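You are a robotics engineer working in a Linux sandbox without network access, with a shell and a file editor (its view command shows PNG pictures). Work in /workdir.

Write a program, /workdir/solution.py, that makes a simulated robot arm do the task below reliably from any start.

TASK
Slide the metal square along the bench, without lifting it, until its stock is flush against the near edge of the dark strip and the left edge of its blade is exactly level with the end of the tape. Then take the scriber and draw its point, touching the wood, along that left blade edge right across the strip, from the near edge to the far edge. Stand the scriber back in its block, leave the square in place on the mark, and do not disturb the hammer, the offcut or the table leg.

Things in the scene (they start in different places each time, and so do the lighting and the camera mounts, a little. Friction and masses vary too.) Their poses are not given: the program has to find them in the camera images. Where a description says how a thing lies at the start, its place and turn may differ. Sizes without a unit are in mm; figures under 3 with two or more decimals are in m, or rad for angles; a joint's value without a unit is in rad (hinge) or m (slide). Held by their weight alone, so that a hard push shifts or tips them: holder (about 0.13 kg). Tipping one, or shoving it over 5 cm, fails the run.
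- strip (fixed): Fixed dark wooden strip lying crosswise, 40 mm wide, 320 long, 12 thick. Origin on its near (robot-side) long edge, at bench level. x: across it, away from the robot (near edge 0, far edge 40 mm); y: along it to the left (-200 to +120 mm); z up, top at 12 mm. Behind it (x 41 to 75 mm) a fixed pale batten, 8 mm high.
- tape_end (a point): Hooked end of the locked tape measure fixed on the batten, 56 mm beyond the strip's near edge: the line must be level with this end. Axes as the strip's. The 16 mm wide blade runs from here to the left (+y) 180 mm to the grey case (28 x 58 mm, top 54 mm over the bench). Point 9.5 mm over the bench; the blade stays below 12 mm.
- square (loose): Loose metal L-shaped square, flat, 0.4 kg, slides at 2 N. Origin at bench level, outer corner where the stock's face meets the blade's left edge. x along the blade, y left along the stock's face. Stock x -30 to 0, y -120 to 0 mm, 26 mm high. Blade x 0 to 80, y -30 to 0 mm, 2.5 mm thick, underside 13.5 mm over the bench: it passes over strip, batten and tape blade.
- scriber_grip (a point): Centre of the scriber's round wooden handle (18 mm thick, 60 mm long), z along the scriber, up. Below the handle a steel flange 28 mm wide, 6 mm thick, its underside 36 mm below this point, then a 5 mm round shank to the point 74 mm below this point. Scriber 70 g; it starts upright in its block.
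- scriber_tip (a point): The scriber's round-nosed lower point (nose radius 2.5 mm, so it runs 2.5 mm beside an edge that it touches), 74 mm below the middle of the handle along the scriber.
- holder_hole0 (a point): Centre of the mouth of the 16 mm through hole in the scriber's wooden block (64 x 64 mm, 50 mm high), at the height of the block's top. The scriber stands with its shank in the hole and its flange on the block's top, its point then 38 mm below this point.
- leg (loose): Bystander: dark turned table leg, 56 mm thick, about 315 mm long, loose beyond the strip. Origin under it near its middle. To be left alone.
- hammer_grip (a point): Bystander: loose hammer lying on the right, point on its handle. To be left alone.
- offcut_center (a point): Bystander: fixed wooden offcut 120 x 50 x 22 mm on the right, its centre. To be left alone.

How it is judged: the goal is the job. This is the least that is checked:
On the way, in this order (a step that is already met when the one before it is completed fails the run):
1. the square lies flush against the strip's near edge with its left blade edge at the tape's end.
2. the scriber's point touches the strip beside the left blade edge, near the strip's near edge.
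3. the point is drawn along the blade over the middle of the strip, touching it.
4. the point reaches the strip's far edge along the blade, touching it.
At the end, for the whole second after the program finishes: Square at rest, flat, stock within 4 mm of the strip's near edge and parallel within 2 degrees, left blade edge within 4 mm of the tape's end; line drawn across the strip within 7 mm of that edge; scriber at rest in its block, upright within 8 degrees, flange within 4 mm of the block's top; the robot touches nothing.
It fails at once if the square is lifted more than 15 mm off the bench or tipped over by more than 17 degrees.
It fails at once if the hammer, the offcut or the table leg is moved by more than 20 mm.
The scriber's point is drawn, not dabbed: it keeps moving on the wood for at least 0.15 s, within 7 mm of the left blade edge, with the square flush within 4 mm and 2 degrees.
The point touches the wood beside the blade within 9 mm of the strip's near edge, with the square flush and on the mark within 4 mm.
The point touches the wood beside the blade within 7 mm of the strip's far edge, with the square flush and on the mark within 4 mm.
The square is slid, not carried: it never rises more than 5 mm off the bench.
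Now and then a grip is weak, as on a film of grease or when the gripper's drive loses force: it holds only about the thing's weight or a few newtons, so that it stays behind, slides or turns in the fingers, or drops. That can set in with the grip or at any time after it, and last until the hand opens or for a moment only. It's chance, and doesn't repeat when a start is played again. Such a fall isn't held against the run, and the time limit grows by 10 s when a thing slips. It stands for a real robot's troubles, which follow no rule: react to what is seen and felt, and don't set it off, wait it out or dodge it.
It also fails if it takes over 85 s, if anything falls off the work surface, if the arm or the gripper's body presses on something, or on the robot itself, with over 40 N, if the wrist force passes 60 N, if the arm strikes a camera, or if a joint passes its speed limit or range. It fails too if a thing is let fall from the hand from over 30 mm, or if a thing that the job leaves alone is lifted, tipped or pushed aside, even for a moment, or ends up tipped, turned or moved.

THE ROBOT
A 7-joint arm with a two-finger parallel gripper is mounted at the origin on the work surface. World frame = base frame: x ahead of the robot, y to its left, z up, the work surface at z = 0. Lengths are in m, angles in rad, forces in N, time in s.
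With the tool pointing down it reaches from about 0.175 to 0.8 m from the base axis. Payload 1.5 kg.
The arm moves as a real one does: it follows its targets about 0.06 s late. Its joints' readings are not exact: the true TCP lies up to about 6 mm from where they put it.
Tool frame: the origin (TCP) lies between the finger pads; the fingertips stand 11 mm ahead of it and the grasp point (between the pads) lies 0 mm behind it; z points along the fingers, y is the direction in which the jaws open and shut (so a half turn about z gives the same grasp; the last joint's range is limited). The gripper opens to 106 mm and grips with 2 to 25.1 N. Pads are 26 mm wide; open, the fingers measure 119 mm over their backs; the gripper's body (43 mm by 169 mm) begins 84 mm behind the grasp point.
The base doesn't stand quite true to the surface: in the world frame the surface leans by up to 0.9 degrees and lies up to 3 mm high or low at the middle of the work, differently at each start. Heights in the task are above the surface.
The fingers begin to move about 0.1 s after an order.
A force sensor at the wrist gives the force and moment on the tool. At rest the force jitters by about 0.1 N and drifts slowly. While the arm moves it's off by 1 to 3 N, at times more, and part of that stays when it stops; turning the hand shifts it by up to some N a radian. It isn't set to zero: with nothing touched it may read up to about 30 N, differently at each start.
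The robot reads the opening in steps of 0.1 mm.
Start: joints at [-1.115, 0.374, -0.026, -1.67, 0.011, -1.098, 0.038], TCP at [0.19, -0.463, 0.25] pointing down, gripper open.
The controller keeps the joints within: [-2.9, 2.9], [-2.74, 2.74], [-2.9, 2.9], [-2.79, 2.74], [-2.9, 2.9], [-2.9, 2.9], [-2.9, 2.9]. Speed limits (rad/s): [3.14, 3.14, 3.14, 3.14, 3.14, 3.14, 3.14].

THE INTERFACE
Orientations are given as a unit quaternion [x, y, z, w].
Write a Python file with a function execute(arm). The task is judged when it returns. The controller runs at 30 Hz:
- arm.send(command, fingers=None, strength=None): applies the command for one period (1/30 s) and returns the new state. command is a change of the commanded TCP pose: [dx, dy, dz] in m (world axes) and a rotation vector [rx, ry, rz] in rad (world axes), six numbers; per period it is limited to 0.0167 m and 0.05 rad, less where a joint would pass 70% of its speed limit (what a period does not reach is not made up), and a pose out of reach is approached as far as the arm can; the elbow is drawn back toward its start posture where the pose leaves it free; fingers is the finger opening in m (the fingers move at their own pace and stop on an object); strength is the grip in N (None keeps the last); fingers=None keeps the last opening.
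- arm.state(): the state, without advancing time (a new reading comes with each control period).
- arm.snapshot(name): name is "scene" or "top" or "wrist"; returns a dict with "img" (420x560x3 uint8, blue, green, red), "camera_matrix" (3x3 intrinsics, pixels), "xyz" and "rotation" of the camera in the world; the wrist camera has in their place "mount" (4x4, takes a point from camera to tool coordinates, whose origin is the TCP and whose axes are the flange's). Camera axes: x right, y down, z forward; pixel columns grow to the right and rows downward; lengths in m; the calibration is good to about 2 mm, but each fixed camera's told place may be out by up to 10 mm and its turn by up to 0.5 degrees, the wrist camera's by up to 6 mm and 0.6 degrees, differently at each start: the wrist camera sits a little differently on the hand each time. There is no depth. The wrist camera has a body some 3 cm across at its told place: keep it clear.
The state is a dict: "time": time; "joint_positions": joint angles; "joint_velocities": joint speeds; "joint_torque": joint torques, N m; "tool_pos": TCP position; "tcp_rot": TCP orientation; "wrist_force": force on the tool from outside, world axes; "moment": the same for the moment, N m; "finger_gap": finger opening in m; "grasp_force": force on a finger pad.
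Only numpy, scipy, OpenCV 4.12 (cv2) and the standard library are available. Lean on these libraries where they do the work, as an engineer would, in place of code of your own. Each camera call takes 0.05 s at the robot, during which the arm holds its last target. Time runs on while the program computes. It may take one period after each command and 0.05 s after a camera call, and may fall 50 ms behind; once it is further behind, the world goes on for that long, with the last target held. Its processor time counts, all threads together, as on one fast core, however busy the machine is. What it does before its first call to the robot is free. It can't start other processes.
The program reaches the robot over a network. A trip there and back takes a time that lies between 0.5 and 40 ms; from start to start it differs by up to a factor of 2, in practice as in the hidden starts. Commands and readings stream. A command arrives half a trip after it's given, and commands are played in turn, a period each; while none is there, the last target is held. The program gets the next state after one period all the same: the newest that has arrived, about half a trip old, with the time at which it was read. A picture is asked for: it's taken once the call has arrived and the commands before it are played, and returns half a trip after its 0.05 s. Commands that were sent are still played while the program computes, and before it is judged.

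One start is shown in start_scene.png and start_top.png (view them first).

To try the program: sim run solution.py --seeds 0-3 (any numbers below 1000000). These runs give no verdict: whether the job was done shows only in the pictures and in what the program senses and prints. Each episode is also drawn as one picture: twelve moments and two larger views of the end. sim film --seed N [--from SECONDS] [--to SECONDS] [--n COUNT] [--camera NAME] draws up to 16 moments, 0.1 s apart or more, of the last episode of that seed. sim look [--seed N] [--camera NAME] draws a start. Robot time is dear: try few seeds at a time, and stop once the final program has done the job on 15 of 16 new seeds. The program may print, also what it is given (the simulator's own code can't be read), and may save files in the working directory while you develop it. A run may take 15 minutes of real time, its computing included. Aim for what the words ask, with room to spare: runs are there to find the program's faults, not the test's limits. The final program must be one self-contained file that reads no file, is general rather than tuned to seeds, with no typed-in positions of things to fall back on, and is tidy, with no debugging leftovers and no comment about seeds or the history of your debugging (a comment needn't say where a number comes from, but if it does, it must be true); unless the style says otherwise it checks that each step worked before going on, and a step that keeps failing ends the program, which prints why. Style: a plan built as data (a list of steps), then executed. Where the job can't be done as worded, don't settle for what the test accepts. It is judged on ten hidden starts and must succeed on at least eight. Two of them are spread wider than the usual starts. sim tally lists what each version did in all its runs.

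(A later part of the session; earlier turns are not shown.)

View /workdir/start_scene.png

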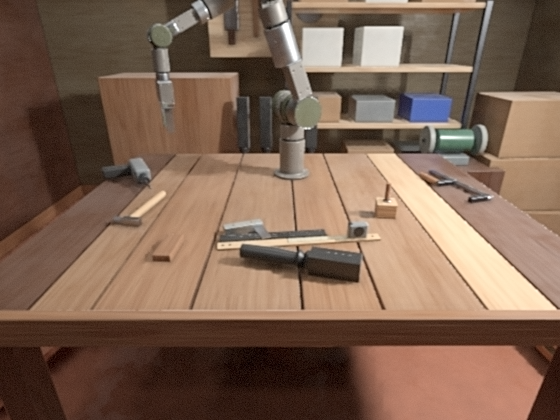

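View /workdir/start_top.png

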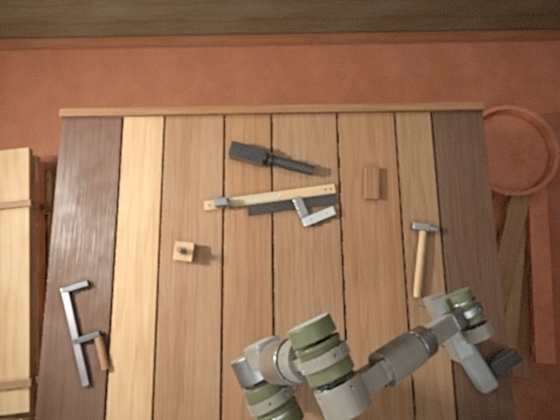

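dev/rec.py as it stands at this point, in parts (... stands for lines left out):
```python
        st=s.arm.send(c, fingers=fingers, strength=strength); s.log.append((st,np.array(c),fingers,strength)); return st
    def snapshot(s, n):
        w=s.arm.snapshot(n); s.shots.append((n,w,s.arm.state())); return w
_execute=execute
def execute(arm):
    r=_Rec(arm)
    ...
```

```bash
cd /workdir; python3 - <<'E'
s=open('solution.py').read()
head=s[:s.index('def rim_step')]
head=head.replace('''PAD_END = 8.3 ''','''# A scriber lying on the bench: origin under the flange, x toward the handle.
FALLEN_PATCHES = [
    ("wood", -1.0, -38, -4, -2.5, 2.5, 16), ("wood", 0.5, -38, -8, 5, 11, 16), ("wood", 0.5, -38, -8, -11, -5, 16),
    ("steel", 0.3, -38, -4, -2.5, 2.5, 16), ("steel", -0.3, -38, -8, 5, 11, 16), ("steel", -0.3, -38, -8, -11, -5, 16),
    ("wood", -1.0, -3, 3, -13, 13, 20), ("wood", 0.2, -8, 8, 17, 23, 16), ("wood", 0.2, -8, 8, -23, -17, 16),
    ("wood", 0.6, 8, 58, -7, 7, 16)]
# Its point's frame (z along it) in that frame: it rests on its flange and its handle's end.
FALLEN_POINT = pose((0, 0, 14 * MM), (0, np.pi / 2 + np.arctan(5 / 60), 0)) @ flat(z=-41 * MM)

PAD_END = 8.3 ''')
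head=head.replace('''"light": light, "warm": warm, "green"''','''"light": light, "warm": warm, "wood": np.clip(warm, 0, 0.45), "green"''')
head=head.replace('''LINE_OFFSET = 3.3 * MM      # nose radius and a little air, so that the square is not pushed
''','''LINE_OFFSET = 3.3 * MM      # nose radius and a little air, so that the square is not pushed
LINE_FORCE = 3.5
CARRY_HEIGHT = 70 * MM      # of the point: clears the block and the tape's case
TRAVEL_HEIGHT = 150 * MM    # of the empty hand: clears the standing scriber
SIDE_GRIP = np.radians(75)  # between the hand and a scriber picked up from the bench
''')
head=head.replace('''def box(xs''','''def apart(A, B):
    return norm(A[:2, 3] - B[:2, 3])


def bearing(T):
    """The turn of a pose from the direction that leads straight out from the robot's base."""
    return np.angle(np.exp(1j * (yaw_of(T) - np.arctan2(T[1, 3], T[0, 3]))))


def outward(T, turn=0.0):
    """A level pose in the place of T, with a given bearing."""
    return flat(*T[:3, 3], np.arctan2(T[1, 3], T[0, 3]) + turn)


def box(xs''')
a=head.index('def find_flange')
head=head[:a]+'''def find_ring(view, channel, frame, z, half, radii, front_only=False):
    """Where, within +-half of a frame, a ring (radii 0 to 1) is lowest against one round it (2 to 3)."""
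    cell = 0.5 * MM
    n = round(radii[3] * MM / cell)
    span = (-half - n * cell, half + n * cell)
    x, y = np.mgrid[-n:n + 1, -n:n + 1] * cell / MM
    radius = np.hypot(x, y)
    used = (x > -0.4 * radius) | (not front_only)
    inner, outer = (used & (radius >= a) & (radius < b) for a, b in (radii[:2], radii[2:]))
    pattern = (outer / outer.sum() - inner / inner.sum()).astype(np.float32)
    match = cv2.matchTemplate(view.plan(channel, frame, span, span, z, cell), pattern, cv2.TM_CCORR)
    _, contrast, _, (j, i) = cv2.minMaxLoc(match)
    return contrast, frame @ flat(i * cell - half, j * cell - half)


def find_standing(view, guess, half):
    """The pose of an upright scriber's point, within +-half of a guess at the right height."""
    contrast, rough = find_ring(view, "warm", guess, FLANGE_TOP, half, (10, 13.5, 16, 20), front_only=True)
    if DBG: print("flange", contrast)
    if contrast < 0.15:
        raise Failed("no standing scriber is in sight")
    return fit(view, FLANGE_OUTLINE, rough, (3 * MM, 3 * MM, 0, 0, 0, 0), "the scriber's flange", (3, 2))


def find_held(view, point):
    """The pose of the scriber's point, which may have slid and turned between the pads since `point`."""
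    slides, turns = (a.ravel() for a in np.meshgrid(np.arange(-18, 36) * MM, np.radians(np.arange(-24, 25))))
    poses = np.tile(np.eye(4), (len(slides), 1, 1))
    poses[:, :3, :3] = Rotation.from_rotvec(np.outer(turns, (0, 1, 0))).as_matrix()
    pivot = GRIP_HEIGHT + 10 * MM
    poses[:, :3, 3] = pivot * UP - poses[:, :3, 2] * (pivot + slides)[:, None]
    poses = point @ poses

    def rim_step(channel, radius, z, degrees, width):
        rims = (arc(radius + d, z, np.radians(degrees))[:, :3] for d in (-width, width))
        inner, outer = (view.sample(channel, view.project(rim @ poses[:, :3, :3].swapaxes(1, 2) + poses[:, None, :3, 3]))
                        for rim in rims)
        return outer - inner

    flange = rim_step("orange", 14 * MM, FLANGE_TOP, np.arange(-45, 46, 9), 1.2 * MM)
    handle = rim_step("light", HANDLE_WIDTH / 2, HANDLE_TOP, np.arange(0, 360, 15), 0.5 * MM)
    score = flange.mean(1) + 1.5 * np.minimum(abs(handle), 0.1).mean(1) - 0.02 * abs(turns)
    best = np.argmax(score)
    if DBG: print("held", slides[best] * 1e3, np.degrees(turns[best]).round(), flange.mean(1)[best].round(3), np.minimum(abs(handle), 0.1).mean(1)[best].round(3))
    return poses[best]


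'''
body='''# ---------------------------------------------------------------- the hand

class Hand:
    """Smooth, force-guarded moves of the TCP, and pictures from the wrist."""

    def __init__(self, arm):
        self.arm = arm
        self.state = arm.state()
        self.goal = self.pose
        self.mount = None           # the wrist camera in the tool frame, once calibrated
        self.least_gap = 0.0        # any motion fails if the fingers close further than this
        self.least_grip = 0.0       # or press with less than this

    @property
    def pose(self):
        return from_quat(self.state["tool_pos"], self.state["tcp_rot"])

    @property
    def force(self):
        return np.array(self.state["wrist_force"])

    @property
    def gap(self):
        return self.state["finger_gap"]

    def send(self, target, **grip):
        change = np.r_[target[:3, 3] - self.goal[:3, 3], turn_between(self.goal, target)]
        self.state = self.arm.send(change, **grip)
        self.goal = target
        if self.least_gap and self.gap < self.least_gap:
            raise Failed("the fingers have lost what they held")
        if self.least_grip and self.state["grasp_force"] < self.least_grip:
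            raise Failed("the grip has gone weak")

    def rest(self, periods=7):
        """Holds still, and returns the force at the end of that."""
        forces = []
        for _ in range(periods):
            self.send(self.goal)
            forces.append(self.force)
        return np.mean(forces[-3:], 0)

    def path(self, target, speed, toward=None):
        """Poses from the present goal to a target, one per period, bowed toward a point if one is given."""
        start = self.goal
        a, c = start[:3, 3], target[:3, 3]
        b = (a + c) / 2 if toward is None else toward
        length, turn = norm(b - a) + norm(c - b), turn_between(start, target)
        seconds = max(1.5 * length / speed, 1.5 * norm(turn) / 1.3,
                      np.sqrt(6 * length / 1.5), np.sqrt(6 * norm(turn) / 5), 0.15)
        for u in np.linspace(0, 1, int(seconds * RATE) + 2)[1:]:
            u = u * u * (3 - 2 * u)
            step = pose(rotvec=u * turn) @ start
            step[:3, 3] = (1 - u) ** 2 * a + 2 * u * (1 - u) * b + u ** 2 * c
            yield step

    def move(self, target, speed=0.4, limit=18.0, toward=None, **grip):
        """Moves to a pose; backs off and fails if it meets more than `limit` newtons."""
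        zero, passed = self.force, [self.goal]
        for step in self.path(target, speed, toward):
            self.send(step, **grip)
            passed.append(step)
            if norm(self.force - zero) > limit:
                for back in passed[-2:-9:-1]:
                    self.send(back)
                raise Failed("the hand met something on its way")

    def rise(self, z, **options):
        if self.goal[2, 3] < z:
            self.move(at_height(self.goal, z), **options)

    def swing(self, target, **options):
        """Moves to a pose, turning the way round that keeps the last joint in its range."""
        start, end = bearing(self.goal), bearing(target)
        if abs(end - start) > 2.6:
            self.move(outward((self.goal + target) / 2, (start + end) / 2) @ DOWN, **options)
        self.move(target, **options)

    def probe(self, direction, reach, force, speed=0.012):
        """Creeps along a direction until pushed back; the pose there, or None if nothing was met."""
        zero = self.rest(5)
        felt = 0
        for _ in range(int(reach / speed * RATE) + 1):
            self.send(pose(direction * speed / RATE) @ self.goal)
            felt = felt + 1 if (zero - self.force) @ direction > force else 0
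            if felt == 2:
                return self.pose
        return None

    def fingers(self, gap, strength=25):
        """Sets the opening and waits until the fingers have stopped."""
        self.least_gap = self.least_grip = 0.0
        gaps = []
        while len(gaps) < 7 or (np.ptp(gaps[-3:]) > 0.15 * MM and len(gaps) < 60):
            self.send(self.goal, fingers=gap, strength=strength)
            gaps.append(self.gap)

    def look(self, loaded=False):
        """A wrist picture at rest, with the fingers marked as hiding what is behind them."""
        self.rest()
        shot = self.arm.snapshot("wrist")
        self.state = self.arm.state()
        if not loaded:
            # Brings the goal into line with the readings; a small difference is mostly joint friction.
            shift, turn = self.pose[:3, 3] - self.goal[:3, 3], turn_between(self.goal, self.pose)
            share = 1.0 if norm(shift) > 1.5 * MM or norm(turn) > 0.01 else 0.3
            place = self.goal[:3, 3] + share * shift
            self.goal = pose(rotvec=share * turn) @ self.goal
            self.goal[:3, 3] = place
        if self.mount is None:
            return View(shot, self.pose @ shot["mount"])
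        view = View(shot, self.pose @ self.mount)
        inner = self.gap / MM / 2 - 1
        for side in (-1, 1):
            tip = box((-15, 15), (side * inner, side * (inner + 10)), (12,))
            root = box((-18, 18), (side * inner, side * (inner + 22)), (-84,))
            view.hide(apply(self.pose, np.vstack([tip, root])))
        return view


# ---------------------------------------------------------------- the job

class Job:
    """What is known of the bench, and the steps that work on it."""

    def __init__(self, arm):
        self.arm, self.hand = arm, Hand(arm)
        self.strip = self.square = None     # poses at bench level
        self.mark = None                    # the tape's end, along the strip
        self.unloaded = None                # the force reading just before the stock was gripped
        self.blocks = []                    # where the scriber's block may be, best first
        self.home = None                    # the scriber's point as it stands in its block
        self.held = None                    # its point in the tool frame; None while it is in its block
        self.rim = None                     # where its flange was in the picture when gripped upright
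        self.fallen = None                  # its pose on the bench after a fall
        self.placed = self.drawn = False

    @property
    def level(self):
        return self.strip[2, 3]

    @property
    def holding(self):
        return self.held is not None and HANDLE_WIDTH - 4 * MM < self.hand.gap < HANDLE_WIDTH + 4 * MM

    @property
    def lost(self):
        return self.held is not None and not self.holding

    def travel(self, target, **grip):
        """Takes the empty hand to a pose, by way of a safe height unless that pose is near."""
        if apart(self.hand.goal, target) > 60 * MM:
            self.hand.rise(self.level + TRAVEL_HEIGHT)
            self.hand.swing(at_height(target, max(target[2, 3], self.level + TRAVEL_HEIGHT)), **grip)
        self.hand.swing(target, **grip)

    def above(self, T, height):
        """The hand pointing down, turned as the strip is, at a height over a pose."""
        return flat(*T[:2, 3], T[2, 3] + height, yaw_of(self.strip)) @ DOWN

    # -- finding the work

    def survey(self):
        shot = self.arm.snapshot("top")
        view = View(shot, from_quat(shot["xyz"], shot["rotation"]))
        score, self.strip = search(view, STRIP_PATCHES, flat(0.55), (0.27, 0.3), range(-39, 40, 3), 5 * MM)
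        if score < 0.7:
            raise Failed("no strip in the top picture")
        score, self.square = search(view, SQUARE_PATCHES, self.strip @ flat(-0.06, -0.03), (0.1, 0.22),
                                    range(-44, 45, 4), 3 * MM)
        if score < 0.5:
            raise Failed("no square in the top picture")
        self.blocks = find_blocks(view, self.strip)

    def calibrate(self):
        """Finds the wrist camera's true place from where it sees the finger pads."""
        hand = self.hand
        view = hand.look()
        try:
            seen = fit(view, pad_outline(hand.gap), hand.pose, (4 * MM,) * 3 + (0.002,) * 3,
                       "the outline of the pads", (20, 8, 3))
            if norm(turn_between(hand.pose, seen)) > np.radians(1.2):
                raise Failed("the pads are not where they can be")
        except Failed:
            hand.move(flat(0.06, 0.08) @ hand.goal)  # to another background
            raise
        hand.mount = inv(seen) @ view.camera

    def measure_square(self, view, height_error=0.0):
        """Looks near the last known pose first, then widely."""
        for half, degrees, cell in ((25, range(-9, 10, 3), 2), (140, range(-40, 41, 4), 3)):
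            _, rough = search(view, SQUARE_PATCHES, self.square, (half * MM,) * 2, degrees, cell * MM)
            try:
                self.square = fit(view, SQUARE_OUTLINE, rough, (5 * MM, 5 * MM, height_error, 0, 0, 0.05),
                                  "the square", (9, 3))
                return
            except Failed:
                continue
        raise Failed("the square is not in sight")

    def measure_tape(self, view):
        view.hide(apply(self.square, box((-1, 81), (-31, 1), (13, 16))))
        view.hide(apply(self.square, box((-31, 1), (-121, 1), (0, 26))))
        self.strip = fit(view, FAR_EDGE_OUTLINE, self.strip, (5 * MM, 0, 0, 0, 0, 0), "the strip")
        end = find_tape_end(view, self.strip) if self.mark is None else self.mark
        if end is not None:
            self.mark = read_tape(view, self.strip, end)

    def measure(self, view):
        self.measure_square(view)
        self.measure_tape(view)

    def on_mark(self, gap_mm, miss_mm, degrees):
        """Whether the square was last seen flush and level with the tape's end, within these bounds."""
        T = inv(self.strip) @ self.square
        gap, miss, turn = -apply(T, (0, -60 * MM, 0))[0], T[1, 3] - self.mark, np.degrees(yaw_of(T))
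        print(f"         square: gap {gap / MM:.1f} mm, {miss / MM:.1f} mm off the mark, turned {turn:.1f} deg")
        return abs(gap) < gap_mm * MM and abs(miss) < miss_mm * MM and abs(turn) < degrees

    def inspect(self):
        self.hand.fingers(0.106)
        self.hand.rise(self.level + TRAVEL_HEIGHT)
        self.hand.swing(self.above(self.strip @ flat(-0.03, -0.02), 0.19))
        view = self.hand.look()
        self.measure_square(view, height_error=6 * MM)
        _, rough = search(view, STRIP_PATCHES, at_height(self.strip, self.square[2, 3]), (0.04, 0.04),
                          range(-4, 5), 2 * MM)
        self.strip = fit(view, STRIP_OUTLINE, rough, (5 * MM, 5 * MM, 0, 0, 0, 0.05), "the strip")
        self.mark = None
        self.measure_tape(view)

    # -- setting the square

    def over_stock(self, fingertips):
        return self.square @ flat(-STOCK_WIDTH / 2, -62 * MM, fingertips + FINGERTIP, np.pi / 2) @ DOWN

    def set_level(self, z):
        self.square, self.strip = at_height(self.square, z), at_height(self.strip, z)

    def feel_stock(self):
        hand = self.hand
        hand.move(self.over_stock(STOCK_TOP + 30 * MM), fingers=8 * MM)
        self.measure_square(hand.look(), height_error=4 * MM)
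        hand.move(self.over_stock(STOCK_TOP + 7 * MM), speed=0.1, limit=8)
        touch = hand.probe(-UP, 14 * MM, 1.8)
        hand.move(flat(z=9 * MM) @ hand.goal)
        if touch is None:
            raise Failed("the top of the stock was not felt")
        self.set_level(touch[2, 3] - FINGERTIP - STOCK_TOP)

    def grip_stock(self):
        hand = self.hand
        hand.fingers(STOCK_WIDTH + 20 * MM)
        hand.rise(self.level + STOCK_TOP + FINGERTIP + 7 * MM)
        if apart(hand.goal, self.over_stock(0)) > 100 * MM:
            self.travel(self.over_stock(STOCK_TOP + 20 * MM))
        self.measure(hand.look())
        hand.move(self.over_stock(STOCK_TOP + 7 * MM))
        # The far finger has to pass over the strip, so only the stock's upper part is gripped.
        hand.move(self.over_stock(STRIP_TOP + 4.5 * MM), speed=0.06, limit=8)
        self.unloaded = hand.rest(4)
        hand.fingers(0.0, 15)
        if abs(hand.gap - STOCK_WIDTH) > 3 * MM:
            raise Failed("the fingers did not close on the stock")

    def slide(self, target):
        """Slides the gripped square to a pose, leaning on it so that it stays on the bench."""
        hand = self.hand
        sink, most = 0.0, 1 * MM + 0.025 * apart(target, self.square)
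        for step in hand.path(target @ inv(self.square) @ hand.goal, 0.07):
            load = hand.force - self.unloaded
            if norm(load) > 25:
                raise Failed("the square is stuck")
            sink = np.clip(sink + 0.015 * MM * (2.5 - load[2]), -most, most)
            hand.send(flat(z=-sink) @ step)
        self.square = target

    def slide_square(self):
        hand = self.hand
        height = hand.pose[2, 3] - self.level
        self.measure(hand.look(loaded=True))
        for _ in range(4):
            if self.mark is None:  # the blade hides the tape's end
                along = (inv(self.strip) @ self.square)[1, 3] - 35 * MM
            else:
                along = self.mark
            target = self.strip @ flat(-2 * MM, along)
            if apart(target, self.square) < 6 * MM:  # the joints stick on short moves, so take a run-up
                self.slide(target @ flat(-3 * MM, -10 * MM))
            self.slide(target)
            self.measure(hand.look(loaded=True))
            if apart(target, self.square) > 3 * MM:
                raise Failed("the square slipped in the fingers")
            if self.mark is not None and self.on_mark(4, 0.7, 1.5):
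                self.set_level(hand.pose[2, 3] - height)
                return
        raise Failed("the square does not settle on the mark")

    def seat_square(self):
        """Pushes the stock home with one finger, which leaves it free to turn flush."""
        hand = self.hand
        hand.fingers(STOCK_WIDTH + 5 * MM)
        start = hand.goal
        touch = hand.probe(self.strip[:3, 0], 12 * MM, 5.0, speed=0.009)
        hand.move(start, fingers=STOCK_WIDTH + 14 * MM)
        hand.move(self.over_stock(STOCK_TOP + 10 * MM))
        self.measure(hand.look())
        if touch is None:
            raise Failed("the stock did not come up against the strip")
        if not self.on_mark(2.5, 1.3, 1.2):
            raise Failed("the square is not flush on the mark")
        self.placed = True

    def check_square(self, view):
        self.placed = False
        self.measure(view)
        if not self.on_mark(3.5, 2.5, 1.5):
            raise Failed("the square has moved")
        self.placed = True

    # -- taking the scriber

    def find_scriber(self):
        """Looks at the next place where the block may be, and feels the height of the scriber in it."""
        hand = self.hand
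        x, y, _ = self.blocks[0]
        guess = flat(x, y, self.level + BLOCK_TOP - FLANGE_BOTTOM, yaw_of(self.strip))
        hand.rise(self.level + TRAVEL_HEIGHT)
        hand.move(self.above(guess, 0.16), fingers=60 * MM)
        try:
            seen = find_standing(hand.look(), guess, 50 * MM)
        except Failed:
            self.blocks.append(self.blocks.pop(0))
            raise
        hand.move(self.above(seen, HANDLE_TOP + FINGERTIP + 14 * MM), fingers=2 * MM)
        touch = hand.probe(-UP, 30 * MM, 1.5, speed=0.014)
        hand.move(flat(z=7 * MM) @ hand.goal)
        if touch is None:
            raise Failed("the top of the scriber was not felt")
        self.home = at_height(seen, touch[2, 3] - FINGERTIP - HANDLE_TOP)

    def close_on_scriber(self):
        hand = self.hand
        hand.fingers(0.0)
        if abs(hand.gap - HANDLE_WIDTH) > 3 * MM:
            raise Failed("the fingers did not close on the scriber")
        hand.least_gap, hand.least_grip = HANDLE_WIDTH - 4 * MM, 12.0

    def grip_scriber(self):
        hand = self.hand
        hand.fingers(50 * MM)
        self.travel(self.above(self.home, HANDLE_TOP + FINGERTIP + 7 * MM))
        seen = find_standing(hand.look(), self.home, 15 * MM)
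        hand.move(self.above(seen, GRIP_HEIGHT), speed=0.1, limit=6)
        self.home = find_standing(hand.look(), seen, 6 * MM)
        hand.move(self.above(self.home, GRIP_HEIGHT))
        self.close_on_scriber()
        view = hand.look()
        self.held = inv(hand.pose) @ self.home
        self.held[1, 3] = 0.0  # the pads centre it
        self.rim = self.rim_pixel(view, find_held(view, hand.pose @ self.held))

    @staticmethod
    def rim_pixel(view, point):
        return view.project(apply(point, (14 * MM, 0, FLANGE_TOP)))

    def slipped(self, view):
        """Whether the scriber has moved in the fingers since it was last seen; if so, notes its new pose."""
        point = find_held(view, self.hand.pose @ self.held)
        rim = self.rim_pixel(view, point)
        if DBG: print("rim", norm(rim - self.rim))
        if norm(rim - self.rim) < 3:
            return False
        self.held, self.rim = inv(self.hand.pose) @ point, rim
        return True

    def point_at(self, frame, x=0.0, y=0.0, z=0.0):
        """The hand pose that holds the scriber upright with its point at a place in a frame."""
        return frame @ flat(x, y, z) @ inv(self.held)

    def carry(self, target):
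        """Carries the scriber round by the open bench on the strip's near side."""
        toward = apply(self.strip, (-0.13, 0.2, 0))
        toward[2] = max(target[2, 3], self.hand.goal[2, 3])
        self.hand.move(target, speed=0.35, toward=toward)

    def lift_scriber(self):
        hand = self.hand
        hand.move(self.point_at(self.home, z=20 * MM), speed=0.08)
        if self.slipped(hand.look()):
            raise Failed("the scriber does not come along")
        hand.move(self.point_at(self.home, z=CARRY_HEIGHT - BLOCK_TOP + FLANGE_BOTTOM), speed=0.12)

    # -- drawing

    def beside_blade(self, z):
        return self.point_at(self.strip, -14 * MM, self.mark + 24 * MM, z)

    def check_scriber_and_square(self):
        hand = self.hand
        hand.move(self.beside_blade(34 * MM), speed=0.12)
        view = hand.look()
        if self.slipped(view):
            raise Failed("the scriber has slipped in the fingers")
        view.hide(apply(hand.pose @ self.held, box((-16, 16), (-16, 16), (36, 104))))
        self.check_square(view)

    def bring_scriber(self):
        self.carry(self.beside_blade(CARRY_HEIGHT))
        self.check_scriber_and_square()

    def draw(self):
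        hand = self.hand
        gap = -apply(inv(self.strip), self.square[:3, 3])[0]
        line = self.square @ flat(gap, LINE_OFFSET, STRIP_TOP)
        start, end = 1.5 * MM, STRIP_WIDTH - 1.5 * MM
        hand.move(self.point_at(line, start, 0, 5.5 * MM), speed=0.06, limit=6)
        zero = hand.rest(5)
        touch = hand.probe(-UP, 10 * MM, 1.0, speed=0.006)
        if touch is None or abs((inv(line) @ touch @ self.held)[2, 3]) > 3.5 * MM:
            raise Failed("the point did not meet the strip where it should")
        if DBG: print("touch", (inv(line) @ touch @ self.held)[:3, 3] * 1000)
        stroke = list(hand.path(pose(line[:3, 0] * (end - start)) @ hand.goal, 0.02))
        sink, loads, raw = 0.0, [], []
        for step in stroke[:1] * 10 + stroke + stroke[-1:] * 4:
            loads.append((hand.force - zero)[2])
            raw.append(np.r_[(hand.force - zero) @ line[:3, :3], (inv(line) @ hand.pose @ self.held)[:3, 3] * 1000])
            sink += 0.01 * MM * (LINE_FORCE - loads[-1])
            if abs(sink) > 2.5 * MM:
                raise Failed("the scriber gives way under the pressure")
            hand.send(flat(z=-sink) @ step)
        hand.move(flat(z=5 * MM) @ hand.goal, speed=0.05)
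        if DBG: print(np.round(np.array(raw)[::4].T, 1))
        pressure = np.convolve(loads[10:], np.ones(5) / 5, "valid")
        print(f"         line: pressed with {pressure.min():.1f} to {pressure.max():.1f} N")
        if pressure.min() < 0.8:
            raise Failed("the point left the wood")

    def check_line(self):
        self.check_scriber_and_square()
        self.drawn = True

    # -- putting the scriber back

    def find_fallen(self):
        """Looks for a scriber that has left the fingers: in its block if it was over that, else on the bench."""
        hand = self.hand
        last = hand.pose @ self.held if self.fallen is None else self.fallen
        hand.fingers(0.106)
        hand.rise(self.level + TRAVEL_HEIGHT)
        if apart(last, self.home) < 25 * MM:
            hand.swing(self.above(self.home, 0.15))
            try:
                find_standing(hand.look(), self.home, 10 * MM)
                self.held = self.fallen = None
                return
            except Failed:
                pass
        for place in (last, (self.home + self.square) / 2, self.home, self.square):
            place = flat(*place[:2, 3], self.level)
            hand.swing(self.above(place, 0.25))
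            score, found = search(hand.look(), FALLEN_PATCHES, place, (0.15, 0.15), range(0, 360, 10), 2 * MM)
            if DBG: print("fallen", score)
            if score > 0.6:
                self.fallen = found
                return
        raise Failed("the scriber is nowhere in sight")

    def pick_up_fallen(self):
        """Grips the lying handle from above, at an angle that lets the hand stand it up from the side."""
        hand = self.hand

        def gripped():
            """The scriber as the pads will turn it, if the last joint cannot follow it all the way round."""
            pivot = self.fallen @ flat(GRIP_HEIGHT - 41 * MM)
            return outward(pivot, np.clip(bearing(pivot), -2.7, 2.7)) @ inv(pivot) @ self.fallen

        hand.swing(gripped() @ flat(z=0.11) @ DOWN, fingers=70 * MM)
        score, self.fallen = search(hand.look(), FALLEN_PATCHES, self.fallen, (0.012, 0.012),
                                    range(-12, 13, 2), 0.5 * MM)
        if DBG: print("fallen", score)
        if score < 0.55:
            raise Failed("what lies there is not the scriber")
        point = gripped() @ FALLEN_POINT
        grasp = point @ flat(z=GRIP_HEIGHT) @ pose(rotvec=(0, -SIDE_GRIP, 0)) @ DOWN
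        tips = box((-13, 13), (0,), (11,))
        grasp = flat(z=self.level - apply(grasp, tips)[:, 2].min()) @ grasp
        hand.move(flat(z=45 * MM) @ grasp, fingers=40 * MM)
        hand.move(flat(z=18 * MM) @ grasp, speed=0.06, limit=8)
        touch = hand.probe(-UP, 28 * MM, 1.8, speed=0.014)
        if touch is None:
            raise Failed("the bench was not felt beside the scriber")
        bench = apply(touch, tips)[:, 2].min()
        if DBG: print("bench", bench - self.level)
        if abs(bench - self.level) < 7 * MM:
            point = flat(z=bench - self.level) @ point
        hand.move(at_height(hand.goal, touch[2, 3] + 1.5 * MM))
        hand.rest(3)
        self.close_on_scriber()
        self.held, self.rim, self.fallen = inv(hand.pose) @ point, None, None
        self.held[1, 3] = 0.0
        hand.rise(self.level + TRAVEL_HEIGHT, speed=0.15)

    def approach_hole(self):
        """Brings the point over the block, and returns the pose at which it stands in the hole seen there."""
        hand = self.hand
        clear = CARRY_HEIGHT - BLOCK_TOP + FLANGE_BOTTOM
        if self.rim is None:  # gripped from the side: the hand leans away to the left
            home = outward(self.home, -np.pi / 2)
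            aside = self.point_at(home, -60 * MM, -55 * MM, clear)
            hand.swing(outward(at_height(aside, self.level + 0.2), -0.8) @ DOWN, speed=0.3)
            hand.move(flat(z=30 * MM) @ aside, speed=0.3)
            hand.move(aside)
        else:
            home = self.home
            aside = self.point_at(home, -45 * MM, -30 * MM, clear)
            hand.rise(aside[2, 3], speed=0.12)
            self.carry(aside) if apart(hand.goal, aside) > 0.15 else hand.move(aside, speed=0.2)
        view = hand.look()
        if self.rim is not None:
            self.slipped(view)
        contrast, hole = find_ring(view, "light", home, FLANGE_BOTTOM, 18 * MM, (0, 7.5, 9, 13))
        if DBG: print("hole", contrast, (inv(home) @ hole)[:3, 3] * 1000)
        return hole if contrast > 0.08 else home

    def enter_hole(self, hole):
        """Lowers the point into the hole; where it meets the block's top instead, tries further along."""
        hand = self.hand
        for x in np.array([0, 7, -7, 14, -14]) * MM:
            hand.move(self.point_at(hole, x, 0, FLANGE_BOTTOM + 9 * MM), speed=0.15, limit=8)
            if hand.probe(-UP, 18 * MM, 1.5, speed=0.014) is None:
                return
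            hand.move(flat(z=8 * MM) @ hand.goal)
        raise Failed("the point does not find the hole")

    def stand_scriber(self):
        hand = self.hand
        hand.least_grip = 0.0
        x, y, z = (inv(self.home) @ hand.pose @ self.held)[:3, 3]
        if np.hypot(x, y) > 12 * MM or z > FLANGE_BOTTOM - 4 * MM:
            self.enter_hole(self.approach_hole())
        to_go = (hand.goal @ self.held)[2, 3] - self.home[2, 3]
        if to_go > 8 * MM:
            hand.move(flat(z=8 * MM - to_go) @ hand.goal, speed=0.04, limit=6)
        touch = hand.probe(-UP, 20 * MM, 1.5, speed=0.01)
        if DBG and touch is not None: print("down", (inv(self.home) @ touch @ self.held)[:3, 3] * 1000)
        if touch is None:
            print("         the flange was not felt on the block: the scriber has slid in the fingers")
        hand.fingers(50 * MM)
        hand.move(hand.goal @ flat(z=-60 * MM), speed=0.2)
        hand.rise(self.level + TRAVEL_HEIGHT)
        hand.move(self.above(self.home, 0.14))
        self.home = find_standing(hand.look(), self.home, 20 * MM)
        self.held = None

    def confirm(self):
        if not (self.placed and self.drawn):
            raise Failed("the square is still to be set" if self.drawn else "the line is still to be drawn")
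        self.travel(self.above(self.square, TRAVEL_HEIGHT), fingers=0.106)
        self.check_square(self.hand.look())


# ---------------------------------------------------------------- the plan

# A step is skipped unless `needed`. If it fails, the plan goes on from the step `on_failure`.
Step = namedtuple("Step", "name action needed on_failure")


def always(job):
    return True


def square_to_set(job):
    return not job.placed


def line_to_draw(job):
    return not job.drawn


def scriber_to_find(job):
    return job.home is None


def scriber_lost(job):
    return job.lost


def scriber_in_hand(job):
    return job.holding


PLAN = [
    Step("survey the bench", Job.survey, always, "survey the bench"),
    Step("calibrate the wrist camera", Job.calibrate, always, "calibrate the wrist camera"),
    Step("inspect the work", Job.inspect, square_to_set, "inspect the work"),
    Step("feel the stock", Job.feel_stock, square_to_set, "inspect the work"),
    Step("grip the stock", Job.grip_stock, square_to_set, "inspect the work"),
    Step("slide the square", Job.slide_square, square_to_set, "grip the stock"),
    Step("seat the square", Job.seat_square, square_to_set, "grip the stock"),
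    Step("find the scriber", Job.find_scriber, scriber_to_find, "find the scriber"),
    Step("grip the scriber", Job.grip_scriber, line_to_draw, "grip the scriber"),
    Step("lift the scriber", Job.lift_scriber, line_to_draw, "find the lost scriber"),
    Step("bring the scriber to the blade", Job.bring_scriber, line_to_draw, "find the lost scriber"),
    Step("draw the line", Job.draw, line_to_draw, "find the lost scriber"),
    Step("check the line", Job.check_line, line_to_draw, "find the lost scriber"),
    Step("find the lost scriber", Job.find_fallen, scriber_lost, "find the lost scriber"),
    Step("pick up the lost scriber", Job.pick_up_fallen, scriber_lost, "find the lost scriber"),
    Step("stand the scriber back", Job.stand_scriber, scriber_in_hand, "find the lost scriber"),
    Step("confirm the job", Job.confirm, always, "grip the stock"),
]
TRIES = 4


def execute(arm):
    job, failures = Job(arm), Counter()
    names = [step.name for step in PLAN]
    index = 0
    while index < len(PLAN):
        step = PLAN[index]
        index += 1
        if not step.needed(job):
            continue
        try:
            step.action(job)
            print(f"{job.hand.state['time']:5.1f} s  {step.name}: done")
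        except Failed as why:
            print(f"{job.hand.state['time']:5.1f} s  {step.name}: FAILED, {why}")
            failures[step.name] += 1
            if failures[step.name] == TRIES:
                print(f"Giving up: could not {step.name} in {TRIES} tries, because {why}.")
                return
            index = names.index(step.on_failure)
    print("The job is done.")
'''
s=head+body
s=s.replace('    if DBG: print(what, np.sum(abs(misses(x)) < 1.8), in_sight, np.median(abs(misses(x))).round(2))\n','    if DBG and np.sum(abs(misses(x)) < 1.8) < .75 * in_sight: print(what, np.sum(abs(misses(x)) < 1.8), in_sight)\n')
open('solution.py','w').write(s)
E
sed -i 's/^_execute=execute/_execute=execute; DBG=True/' dev/rec.py; bash dev/go.sh 5-7
```

```text
seed 5: stopped at 85.00 s: out of time (85.0 s)
  peaks (forces smoothed over 0.04 s; joint_speed as a share of its limit): {'wrist_N': 10.35, 'joint_speed': 0.6}
  printed:
      0.0 s  survey the bench: done
      0.4 s  calibrate the wrist camera: done
      3.2 s  inspect the work: done
      7.0 s  feel the stock: done
      8.9 s  grip the stock: done
    the strip 38 52
             square: gap 3.0 mm, 0.7 mm off the mark, turned 0.2 deg
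             square: gap 1.9 mm, 0.3 mm off the mark, turned -0.1 deg
     11.9 s  slide the square: done
             square: gap 0.4 mm, 0.8 mm off the mark, turned 0.0 deg
     14.1 s  seat the square: done
    flange 0.3125174045562744
     18.4 s  find the scriber: done
    flange 0.3311965763568878
    flange 0.36622515320777893
    held 1.0 0.0 0.123 0.079
     21.5 s  grip the scriber: done
    held 1.0 1.0 0.131 0.08
    rim 0.9881160111408848
     22.7 s  lift the scriber: done
    held 1.0 -1.0 0.172 0.084
    rim 0.9783011477445324
             square: gap 1.3 mm, 0.6 mm off the mark, turned 0.1 deg
     25.1 s  bring the scriber to the blade: done
    touch [ 1.7  -0.12 -0.13]
    [[-0.2 -0.6 -0.5 -0.7 -0.9 -0.7 -1.6 -1.8 -1.6 -1.7 -2.  -1.9 -1.8 -1.7 -1.4 -0.8 -0.7  0.1 -0.3 -0.4 -0.5 -0.1 -0.1 -0.   0.1]
     [-0.1  0.2  0.2  0.2  0.3  0.6  0.5  0.6  0.2 -0.   0.1  0.  -0.1  0.   0.1 -0.  -0.1  0.   0.1  0.1 -0.2 -0.1  0.1  0.1  0.2]
     [ 2.2  3.8  4.6  5.3  6.3  7.5  7.8  7.5  7.1  6.7  6.4  6.3  5.7  5.1  3.6  2.1  0.9  0.4  0.   0.1  0.6  0.6  0.6  0.7  0.7]
     [ 1.7  1.9  1.9  1.9  2.   2.1  2.5  3.3  4.8  6.6  8.6 11.  13.5 16.1 19.5 23.3 26.2 28.7 31.  33.1 34.9 36.4 37.5 38.4 38.6]
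     [-0.1 -0.1 -0.1 -0.1 -0.1 -0.2 -0.2 -0.4 -0.6 -0.7 -0.7 -0.7 -0.7 -0.7 -0.6 -0.2 -0.  -0.  -0.1 -0.1 -0.1 -0.1 -0.1 -0.1 -0.1]
     [-0.1 -0.3 -0.3 -0.3 -0.4 -0.5 -0.5 -0.5 -0.5 -0.5 -0.5 -0.5 -0.5 -0.5 -0.4 -0.3 -0.2 -0.2 -0.1 -0.1 -0.2 -0.2 -0.3 -0.3 -0.4]]
             line: pressed with 0.1 to 7.7 N
     30.7 s  draw the line: FAILED, the point left the wood
    held 1.0 1.0 0.108 0.077
    rim 0.9881160111407712
    hole 0.4412578046321869 [ 1. -0.  0.]
    down [1.1  0.23 0.01]
    flange 0.31738296151161194
     39.1 s  stand the scriber back: done
     39.1 s  confirm the job: FAILED, the line is still to be drawn
    flange 0.3349056541919708
    flange 0.36880558729171753
     41.7 s  grip the scriber: FAILED, the grip has gone weak
    flange 0.33246755599975586
    flange 0.3673592805862427
    held 1.0 0.0 0.123 0.081
     44.9 s  grip the scriber: done
    held 1.0 1.0 0.137 0.079
    rim 0.9884427173608336
     46.1 s  lift the scriber: done
    held 1.0 -1.0 0.171 0.08
    rim 0.9786312073877261
             square: gap 1.3 mm, 0.6 mm off the mark, turned 0.0 deg
     48.5 s  bring the scriber to the blade: done
    touch [ 1.63 -0.08 -0.15]
    [[-0.2 -0.4 -0.3 -0.4 -0.7 -1.  -1.4 -1.6 -1.8 -2.  -2.  -2.1 -1.7 -1.5 -1.2 -0.9 -0.5 -0.5 -0.2 -0.4 -0.1 -0.5 -0.3 -0.1  0.2]
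     [ 0.2  0.1  0.1  0.1  0.1  0.2  0.5  0.4  0.3  0.1  0.   0.1 -0.2 -0.1 -0.4 -0.4  0.   0.2 -0.2 -0.2 -0.1 -0.3  0.   0.1 -0. ]
     [ 1.3  2.9  3.3  4.   5.4  6.8  6.9  7.   6.9  6.2  6.   5.9  5.5  4.8  3.2  1.5  1.5  0.9  0.5  0.3  1.   1.   1.4  0.6  0.9]
     [ 1.6  1.8  1.9  1.9  2.   2.1  2.5  3.4  4.9  6.7  8.8 11.2 13.7 16.5 20.3 23.6 26.3 28.8 31.1 33.1 34.9 36.4 37.6 38.5 38.7]
     [-0.1 -0.1 -0.1 -0.1 -0.1 -0.2 -0.2 -0.4 -0.6 -0.7 -0.7 -0.7 -0.7 -0.6 -0.4 -0.1 -0.  -0.  -0.  -0.1 -0.1 -0.1 -0.1 -0.1 -0.1]
     [-0.2 -0.3 -0.3 -0.4 -0.4 -0.5 -0.5 -0.5 -0.5 -0.5 -0.5 -0.5 -0.5 -0.5 -0.4 -0.4 -0.3 -0.3 -0.3 -0.3 -0.3 -0.4 -0.4 -0.5 -0.6]]
             line: pressed with 0.5 to 7.0 N
     54.1 s  draw the line: FAILED, the point left the wood
    held 1.0 1.0 0.107 0.079
    rim 0.9884427173607226
    hole 0.43215101957321167 [-0.5 -0.5  0. ]
    down [-0.12 -0.07 -0.12]
    flange 0.32324331998825073
     62.5 s  stand the scriber back: done
     62.5 s  confirm the job: FAILED, the line is still to be drawn
    flange 0.3354395627975464
    flange 0.36749735474586487
    held 1.0 1.0 0.124 0.074
     65.3 s  grip the scriber: done
    held 1.0 1.0 0.134 0.079
    rim 4.1382633578908315e-13
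     66.5 s  lift the scriber: done
    held 1.0 -1.0 0.171 0.084
    rim 1.9676455155389958
             square: gap 1.2 mm, 0.6 mm off the mark, turned 0.1 deg
     68.9 s  bring the scriber to the blade: done
    touch [ 1.75 -0.02 -0.15]
    [[-0.4 -0.8 -0.6 -0.5 -0.8 -0.8 -1.3 -1.6 -1.8 -1.9 -1.8 -1.8 -1.8 -1.8 -1.9 -0.8 -0.2 -0.   0.  -0.2 -0.1 -0.4 -0.4  0.   0.2]
     [-0.3 -0.2  0.1  0.2 -0.   0.1  0.2  0.2 -0.1  0.2  0.  -0.2 -0.2 -0.3 -0.4 -0.2 -0.2  0.2 -0.1  0.  -0.1 -0.1 -0.1  0.2 -0.4]
     [ 1.9  3.6  4.3  5.2  6.3  7.4  7.4  7.2  6.7  7.1  6.4  6.   5.8  5.3  4.   1.9  1.   0.5  0.3  0.3  0.2  0.4  0.6  0.9  0.7]
     [ 1.7  1.9  2.   2.   2.   2.1  2.5  3.4  4.8  6.6  8.7 11.1 13.5 16.2 19.7 23.4 26.3 28.8 31.1 33.1 34.9 36.4 37.6 38.4 38.7]
     [-0.  -0.  -0.  -0.  -0.  -0.1 -0.1 -0.3 -0.5 -0.6 -0.6 -0.6 -0.6 -0.6 -0.5 -0.1  0.   0.   0.   0.  -0.  -0.  -0.1 -0.  -0. ]
     [-0.2 -0.3 -0.3 -0.4 -0.4 -0.5 -0.5 -0.5 -0.5 -0.5 -0.5 -0.5 -0.5 -0.5 -0.4 -0.3 -0.3 -0.2 -0.2 -0.2 -0.2 -0.3 -0.3 -0.4 -0.5]]
             line: pressed with 0.2 to 7.5 N
     74.5 s  draw the line: FAILED, the point left the wood
    held 0.0 1.0 0.108 0.074
    rim 0.588046564805759
    hole 0.4424504041671753 [-1. -1.  0.]
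    down [-0.57 -0.53 -0.07]
    flange 0.3211582601070404
     82.9 s  stand the scriber back: done
     82.9 s  confirm the job: FAILED, the line is still to be drawn
    flange 0.33495381474494934
    flange 0.3654828667640686
seed 6: stopped at 85.00 s: out of time (85.0 s)
  peaks (forces smoothed over 0.04 s; joint_speed as a share of its limit): {'wrist_N': 10.34, 'joint_speed': 0.56}
  printed:
      0.0 s  survey the bench: done
      0.4 s  calibrate the wrist camera: done
      3.4 s  inspect the work: done
      6.5 s  feel the stock: done
      8.5 s  grip the stock: done
             square: gap 3.2 mm, 0.5 mm off the mark, turned -0.2 deg
     10.3 s  slide the square: done
             square: gap -0.7 mm, 0.6 mm off the mark, turned 0.2 deg
     12.8 s  seat the square: done
    flange 0.32292935252189636
     17.4 s  find the scriber: done
    flange 0.33384132385253906
    flange 0.35786673426628113
    held 2.0 1.0 0.076 0.067
     20.5 s  grip the scriber: done
    held 2.0 1.0 0.115 0.06
    rim 2.5421149729252077e-13
     21.7 s  lift the scriber: done
    held 3.0 0.0 0.142 0.063
    rim 1.7001305978605856
             square: gap 0.1 mm, 0.6 mm off the mark, turned 0.1 deg
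     24.0 s  bring the scriber to the blade: done
    touch [ 1.67 -0.12 -1.1 ]
    [[-0.3 -0.4 -0.5 -0.7 -0.7 -1.1 -1.2 -2.  -2.1 -2.  -1.8 -1.9 -1.7 -1.8 -0.9 -0.2 -0.3 -0.2 -0.4 -0.  -0.7 -0.3 -0.5 -0.5 -0.4]
     [ 0.3  0.2  0.1  0.1  0.2  0.5  0.4  0.3  0.3  0.2  0.1  0.2 -0.2  0.2  0.1  0.1  0.2  0.1  0.1  0.2  0.3  0.1 -0.   0.1  0. ]
     [ 1.4  3.3  3.9  4.7  6.1  7.   7.5  7.5  6.9  6.5  6.4  6.1  5.4  4.2  2.7  1.3  0.8  0.  -0.6 -0.1 -0.2  0.1  0.7  0.7  1.3]
     [ 1.7  1.9  1.9  1.9  2.   2.1  2.5  3.4  4.8  6.6  8.8 11.1 13.6 16.8 20.4 23.5 26.2 28.6 30.9 33.  34.8 36.4 37.5 38.3 38.6]
     [-0.1 -0.1 -0.1 -0.1 -0.1 -0.2 -0.2 -0.3 -0.5 -0.6 -0.6 -0.7 -0.7 -0.6 -0.3 -0.1 -0.  -0.1 -0.1 -0.1 -0.1 -0.1 -0.1 -0.1 -0.1]
     [-1.1 -1.2 -1.3 -1.3 -1.4 -1.5 -1.5 -1.5 -1.5 -1.5 -1.5 -1.5 -1.6 -1.6 -1.5 -1.4 -1.4 -1.4 -1.3 -1.4 -1.4 -1.5 -1.6 -1.6 -1.7]]
             line: pressed with -0.3 to 7.5 N
     29.8 s  draw the line: FAILED, the point left the wood
    held 2.0 1.0 0.127 0.059
    rim 1.1368683772161603e-13
    hole 0.4406670033931732 [-0.5  0.5  0. ]
    down [-0.18  0.66  0.01]
    flange 0.3228912055492401
     38.0 s  stand the scriber back: done
     38.0 s  confirm the job: FAILED, the line is still to be drawn
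    flange 0.331368088722229
    flange 0.34992632269859314
    the scriber's flange 36 49
    held 2.0 1.0 0.074 0.062
     40.8 s  grip the scriber: done
    held 2.0 2.0 0.117 0.064
    rim 1.0295284427495488
     42.0 s  lift the scriber: done
    held 3.0 -1.0 0.145 0.059
    rim 2.7355290610038154
             square: gap 1.8 mm, 0.7 mm off the mark, turned 0.1 deg
     44.3 s  bring the scriber to the blade: done
    touch [ 1.74 -0.11 -1.29]
    [[-0.3 -0.7 -0.5 -0.6 -0.7 -0.9 -1.6 -1.8 -1.6 -2.  -1.8 -1.8 -2.1 -1.8 -0.8 -0.7 -0.7 -0.2 -0.2 -0.4 -0.  -0.3 -0.3 -0.3 -0. ]
     [-0.1 -0.3 -0.4 -0.3 -0.2 -0.  -0.3 -0.3 -0.2 -0.  -0.2 -0.1 -0.1  0.   0.  -0.   0.  -0.2 -0.1 -0.1  0.   0.  -0.2 -0.3  0.1]
     [ 1.3  3.2  3.7  4.4  5.3  6.7  6.9  7.2  6.6  6.9  6.3  6.1  5.2  4.   2.3  1.4  0.4  0.3 -0.  -0.1 -0.   0.4  0.4  0.2  0.3]
     [ 1.7  1.9  2.   2.   2.   2.1  2.5  3.3  4.6  6.5  8.6 11.  13.5 17.  20.6 23.6 26.2 28.7 31.  33.1 34.9 36.4 37.6 38.4 38.6]
     [-0.1 -0.1 -0.1 -0.1 -0.1 -0.1 -0.1 -0.1 -0.   0.   0.1  0.1  0.1  0.2  0.2  0.1 -0.  -0.1 -0.  -0.  -0.1 -0.1 -0.1 -0.  -0. ]
     [-1.3 -1.4 -1.5 -1.5 -1.6 -1.7 -1.7 -1.7 -1.7 -1.7 -1.7 -1.7 -1.8 -1.7 -1.7 -1.7 -1.6 -1.6 -1.6 -1.6 -1.7 -1.7 -1.8 -2.  -2.1]]
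             line: pressed with -0.0 to 7.2 N
     50.1 s  draw the line: FAILED, the point left the wood
    held 1.0 1.0 0.13 0.057
    rim 0.6649397087111525
    hole 0.44252145290374756 [-1.  -0.5  0. ]
    down [-0.68 -0.33 -0.17]
    flange 0.3239588141441345
     58.4 s  stand the scriber back: done
     58.4 s  confirm the job: FAILED, the line is still to be drawn
    flange 0.33047541975975037
    flange 0.34869590401649475
    held 2.0 1.0 0.074 0.064
     61.2 s  grip the scriber: done
    held 2.0 1.0 0.107 0.067
    rim 2.3437142008433856e-13
     62.4 s  lift the scriber: done
    held 3.0 -1.0 0.152 0.062
    rim 2.7341792234552305
             square: gap 0.2 mm, 0.7 mm off the mark, turned 0.1 deg
     64.7 s  bring the scriber to the blade: done
    touch [ 1.72  0.13 -1.11]
    [[ 0.1 -0.4 -0.2 -0.4 -0.4 -0.4 -1.1 -1.4 -1.6 -1.7 -1.6 -1.7 -1.1 -1.  -0.5 -0.3 -0.1 -0.1 -0.1 -0.2 -0.3 -0.3 -0.1 -0.2 -0.5]
     [-0.3 -0.1 -0.   0.1  0.3  0.2  0.2  0.5  0.5 -0.1  0.2  0.2 -0.  -0.1 -0.1 -0.  -0.2 -0.  -0.1  0.   0.2  0.  -0.1 -0.2  0.1]
     [ 1.6  3.   3.7  4.6  5.3  6.9  7.3  7.   6.8  6.4  6.   5.1  3.9  2.9  1.8  1.4  0.7  0.6  0.5  0.3  0.6  0.6  1.1  1.6  1.9]
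     [ 1.7  1.9  2.   2.   2.   2.1  2.5  3.3  4.8  6.6  8.8 11.2 14.5 18.  21.1 23.7 26.3 28.8 31.  33.1 34.9 36.4 37.6 38.3 38.6]
     [ 0.1  0.1  0.1  0.1  0.1  0.1  0.1 -0.1 -0.3 -0.4 -0.5 -0.5 -0.3 -0.1  0.  -0.  -0.  -0.  -0.  -0.  -0.  -0.1 -0.1 -0.1 -0.1]
     [-1.1 -1.3 -1.3 -1.3 -1.4 -1.5 -1.5 -1.5 -1.5 -1.5 -1.5 -1.5 -1.5 -1.5 -1.5 -1.5 -1.4 -1.4 -1.5 -1.5 -1.5 -1.6 -1.6 -1.7 -1.7]]
             line: pressed with 0.4 to 7.2 N
     70.5 s  draw the line: FAILED, the point left the wood
    held 1.0 2.0 0.121 0.061
    rim 1.6635048641427428
    hole 0.4389970600605011 [-0.5 -0.5  0. ]
    down [-0.03 -0.25 -0.04]
    flange 0.3238658905029297
     78.7 s  stand the scriber back: done
     78.7 s  confirm the job: FAILED, the line is still to be drawn
    flange 0.33145540952682495
    flange 0.35181692242622375
    the scriber's flange 35 49
    held 2.0 2.0 0.074 0.068
     81.6 s  grip the scriber: done
    held 2.0 2.0 0.114 0.062
    rim 2.2737367544323206e-13
     82.8 s  lift the scriber: done
seed 7: ran (94.26 s, 0.1 s of it while the program computed)
  peaks (forces smoothed over 0.04 s; joint_speed as a share of its limit): {'wrist_N': 11.12, 'joint_speed': 0.57}
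  printed:
      0.0 s  survey the bench: done
      0.4 s  calibrate the wrist camera: done
      2.9 s  inspect the work: done
      6.3 s  feel the stock: done
      8.2 s  grip the stock: done
             square: gap 2.1 mm, -0.5 mm off the mark, turned 0.1 deg
      9.8 s  slide the square: done
             square: gap 0.0 mm, -0.4 mm off the mark, turned -0.0 deg
     12.1 s  seat the square: done
    flange 0.33574482798576355
     16.5 s  find the scriber: done
    flange 0.33999335765838623
    flange 0.3260180354118347
    held 1.0 0.0 0.092 0.072
     19.6 s  grip the scriber: done
    held 1.0 1.0 0.111 0.062
    rim 0.9790715065597396
     20.8 s  lift the scriber: done
     22.4 s  bring the scriber to the blade: FAILED, the grip has gone weak
    held 7.0 1.0 0.133 0.06
    rim 2.766870535034419
    hole 0.4984605610370636 [0. 1. 0.]
    down [0.69 1.43 5.94]
    flange 0.3360900580883026
     29.4 s  stand the scriber back: done
     29.4 s  confirm the job: FAILED, the line is still to be drawn
    flange 0.3396315276622772
    flange 0.33123165369033813
    held 2.0 1.0 0.098 0.058
     32.2 s  grip the scriber: done
    held 1.0 1.0 0.118 0.056
    rim 0.6411498879251981
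     33.4 s  lift the scriber: done
    held 2.0 0.0 0.125 0.064
    rim 1.0086207891064283
             square: gap 0.5 mm, -0.5 mm off the mark, turned 0.1 deg
     36.2 s  bring the scriber to the blade: done
    touch [ 1.82 -0.09 -0.1 ]
    [[-0.6 -0.7 -0.9 -0.7 -0.8 -0.9 -1.3 -2.  -1.8 -2.4 -2.3 -2.4 -1.9 -2.1 -1.  -0.5 -0.3 -0.5  0.  -0.5 -0.6 -0.5 -0.7 -0.1 -0.1]
     [ 0.2  0.1  0.1  0.2  0.6  0.1  0.   0.3  0.2  0.1 -0.3 -0.2 -0.3 -0.1 -0.1 -0.7  0.1 -0.2  0.1 -0.1 -0.1 -0.3 -0.1 -0.1 -0.1]
     [ 2.   4.1  5.2  5.7  6.5  7.4  7.6  7.5  7.1  6.7  6.6  6.   6.1  4.3  2.4  1.   0.6  0.3  0.5  0.5  0.9  1.7  1.8  1.   1.4]
     [ 1.8  2.   2.   2.   2.   2.   2.3  2.8  4.   5.7  7.8 10.2 12.7 16.  20.3 23.7 26.3 28.8 31.  33.1 34.9 36.4 37.6 38.5 39. ]
     [-0.1 -0.1 -0.1 -0.1 -0.1 -0.2 -0.1 -0.1 -0.3 -0.5 -0.7 -0.7 -0.7 -0.5 -0.1  0.1  0.  -0.1 -0.1 -0.1 -0.2 -0.2 -0.2 -0.2 -0.1]
     [-0.1 -0.3 -0.3 -0.3 -0.4 -0.4 -0.4 -0.4 -0.4 -0.4 -0.4 -0.4 -0.3 -0.3 -0.1 -0.   0.   0.   0.   0.  -0.  -0.1 -0.1 -0.2 -0.3]]
             line: pressed with 0.5 to 7.7 N
     41.9 s  draw the line: FAILED, the point left the wood
    held 1.0 1.0 0.131 0.06
    rim 0.6411498879253017
    hole 0.49226492643356323 [-0.5 -0.5  0. ]
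    down [ 0.23 -0.23 -0.07]
    flange 0.3315260112285614
     50.5 s  stand the scriber back: done
     50.5 s  confirm the job: FAILED, the line is still to be drawn
    flange 0.3380521833896637
    flange 0.3298487663269043
    held 1.0 0.0 0.093 0.066
     53.4 s  grip the scriber: done
    held 1.0 1.0 0.114 0.055
    rim 0.9809324697547731
     54.6 s  lift the scriber: done
    held 2.0 -1.0 0.133 0.054
    rim 1.6661098723690186
             square: gap 0.9 mm, -0.4 mm off the mark, turned 0.0 deg
     57.4 s  bring the scriber to the blade: done
    touch [ 1.8  -0.13 -0.09]
    [[-0.4 -0.5 -0.6 -0.6 -0.5 -0.5 -1.3 -1.4 -1.9 -1.9 -1.5 -2.1 -1.9 -1.7 -1.6 -0.3 -0.2  0.   0.1  0.2  0.1 -0.2 -0.2  0.3  0.4]
     [-0.2 -0.1 -0.2 -0.   0.1  0.2  0.2  0.1 -0.1  0.2 -0.2 -0.4 -0.3 -0.4 -0.4 -0.3 -0.3 -0.4 -0.2 -0.3 -0.1 -0.3 -0.6 -0.3 -0.3]
     [ 2.4  4.   5.   5.5  6.7  7.3  7.4  7.3  7.1  6.9  6.   6.1  5.5  5.2  4.1  1.9  0.7  0.6  0.6  0.7  0.7  1.1  1.3  0.9  1.1]
     [ 1.8  2.   2.   2.   2.   2.   2.3  2.9  4.1  5.8  7.9 10.3 12.8 15.5 19.2 23.3 26.3 28.8 31.1 33.1 34.9 36.4 37.6 38.7 38.9]
     [-0.1 -0.1 -0.1 -0.2 -0.2 -0.2 -0.1 -0.2 -0.4 -0.6 -0.7 -0.7 -0.7 -0.7 -0.4  0.   0.1 -0.  -0.1 -0.1 -0.2 -0.2 -0.2 -0.1 -0.1]
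     [-0.1 -0.2 -0.3 -0.3 -0.4 -0.4 -0.4 -0.4 -0.4 -0.4 -0.4 -0.4 -0.3 -0.3 -0.2 -0.1 -0.   0.   0.   0.  -0.  -0.  -0.1 -0.2 -0.3]]
             line: pressed with 0.5 to 7.5 N
     63.0 s  draw the line: FAILED, the point left the wood
    held 1.0 0.0 0.127 0.065
    rim 1.9065862296939058e-13
    hole 0.4909442365169525 [-1.5 -0.5  0. ]
    down [-0.74 -0.28 -0.07]
    flange 0.32859036326408386
     71.7 s  stand the scriber back: done
     71.7 s  confirm the job: FAILED, the line is still to be drawn
    flange 0.34690970182418823
    flange 0.3202323913574219
    the scriber's flange 33 49
    held 1.0 0.0 0.092 0.065
     74.5 s  grip the scriber: done
    held 0.0 1.0 0.115 0.057
    rim 1.6280656920282177
     75.7 s  lift the scriber: done
    held 2.0 -2.0 0.126 0.063
    rim 2.6506476588319963
             square: gap 0.4 mm, -0.5 mm off the mark, turned 0.0 deg
     78.5 s  bring the scriber to the blade: done
    touch [ 1.77 -0.11 -0.11]
    [[-0.4 -0.8 -0.7 -0.7 -0.8 -1.  -1.2 -1.7 -1.9 -1.8 -1.7 -2.  -1.9 -2.  -1.9 -0.8 -0.7 -0.2 -0.6 -0.6 -0.4 -0.4 -0.7 -0.7  0.1]
     [ 0.1  0.2  0.3  0.4  0.6  0.3  0.3  0.3  0.4  0.  -0.  -0.1  0.  -0.2  0.  -0.1  0.3 -0.   0.   0.   0.3  0.  -0.1  0.  -0.2]
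     [ 1.9  3.9  4.6  5.4  6.4  7.6  7.4  7.3  7.1  6.6  6.1  6.1  5.5  5.   3.5  1.7  1.1  0.7  0.9  0.8  1.2  0.9  1.5  2.   1.6]
     [ 1.8  2.   2.   2.   2.   2.   2.3  2.9  4.1  5.8  7.9 10.3 12.8 15.5 19.4 23.4 26.3 28.8 31.1 33.1 34.9 36.4 37.6 38.3 39. ]
     [-0.1 -0.1 -0.1 -0.1 -0.1 -0.2 -0.1 -0.1 -0.3 -0.6 -0.7 -0.7 -0.7 -0.7 -0.3  0.1  0.1 -0.  -0.1 -0.1 -0.1 -0.2 -0.2 -0.2 -0.1]
     [-0.1 -0.3 -0.3 -0.3 -0.4 -0.5 -0.4 -0.5 -0.4 -0.4 -0.4 -0.4 -0.4 -0.4 -0.3 -0.1 -0.1 -0.   0.  -0.  -0.  -0.1 -0.1 -0.1 -0.2]]
             line: pressed with 0.7 to 7.5 N
     84.2 s  draw the line: FAILED, the point left the wood
    held 1.0 0.0 0.125 0.064
    rim 8.526512829121202e-14
    hole 0.4928261637687683 [-1.  -0.5  0. ]
    down [-0.27 -0.27 -0.1 ]
    flange 0.33392637968063354
     92.8 s  stand the scriber back: done
     92.8 s  confirm the job: FAILED, the line is still to be drawn
    Giving up: could not confirm the job in 4 tries, because the line is still to be drawn.
    log 10
seed 5 drawn, picture: /workdir/pics/film_17_5.png
seed 6 drawn, picture: /workdir/pics/film_17_6.png
seed 7 drawn, picture: /workdir/pics/film_17_7.png
3 run
```

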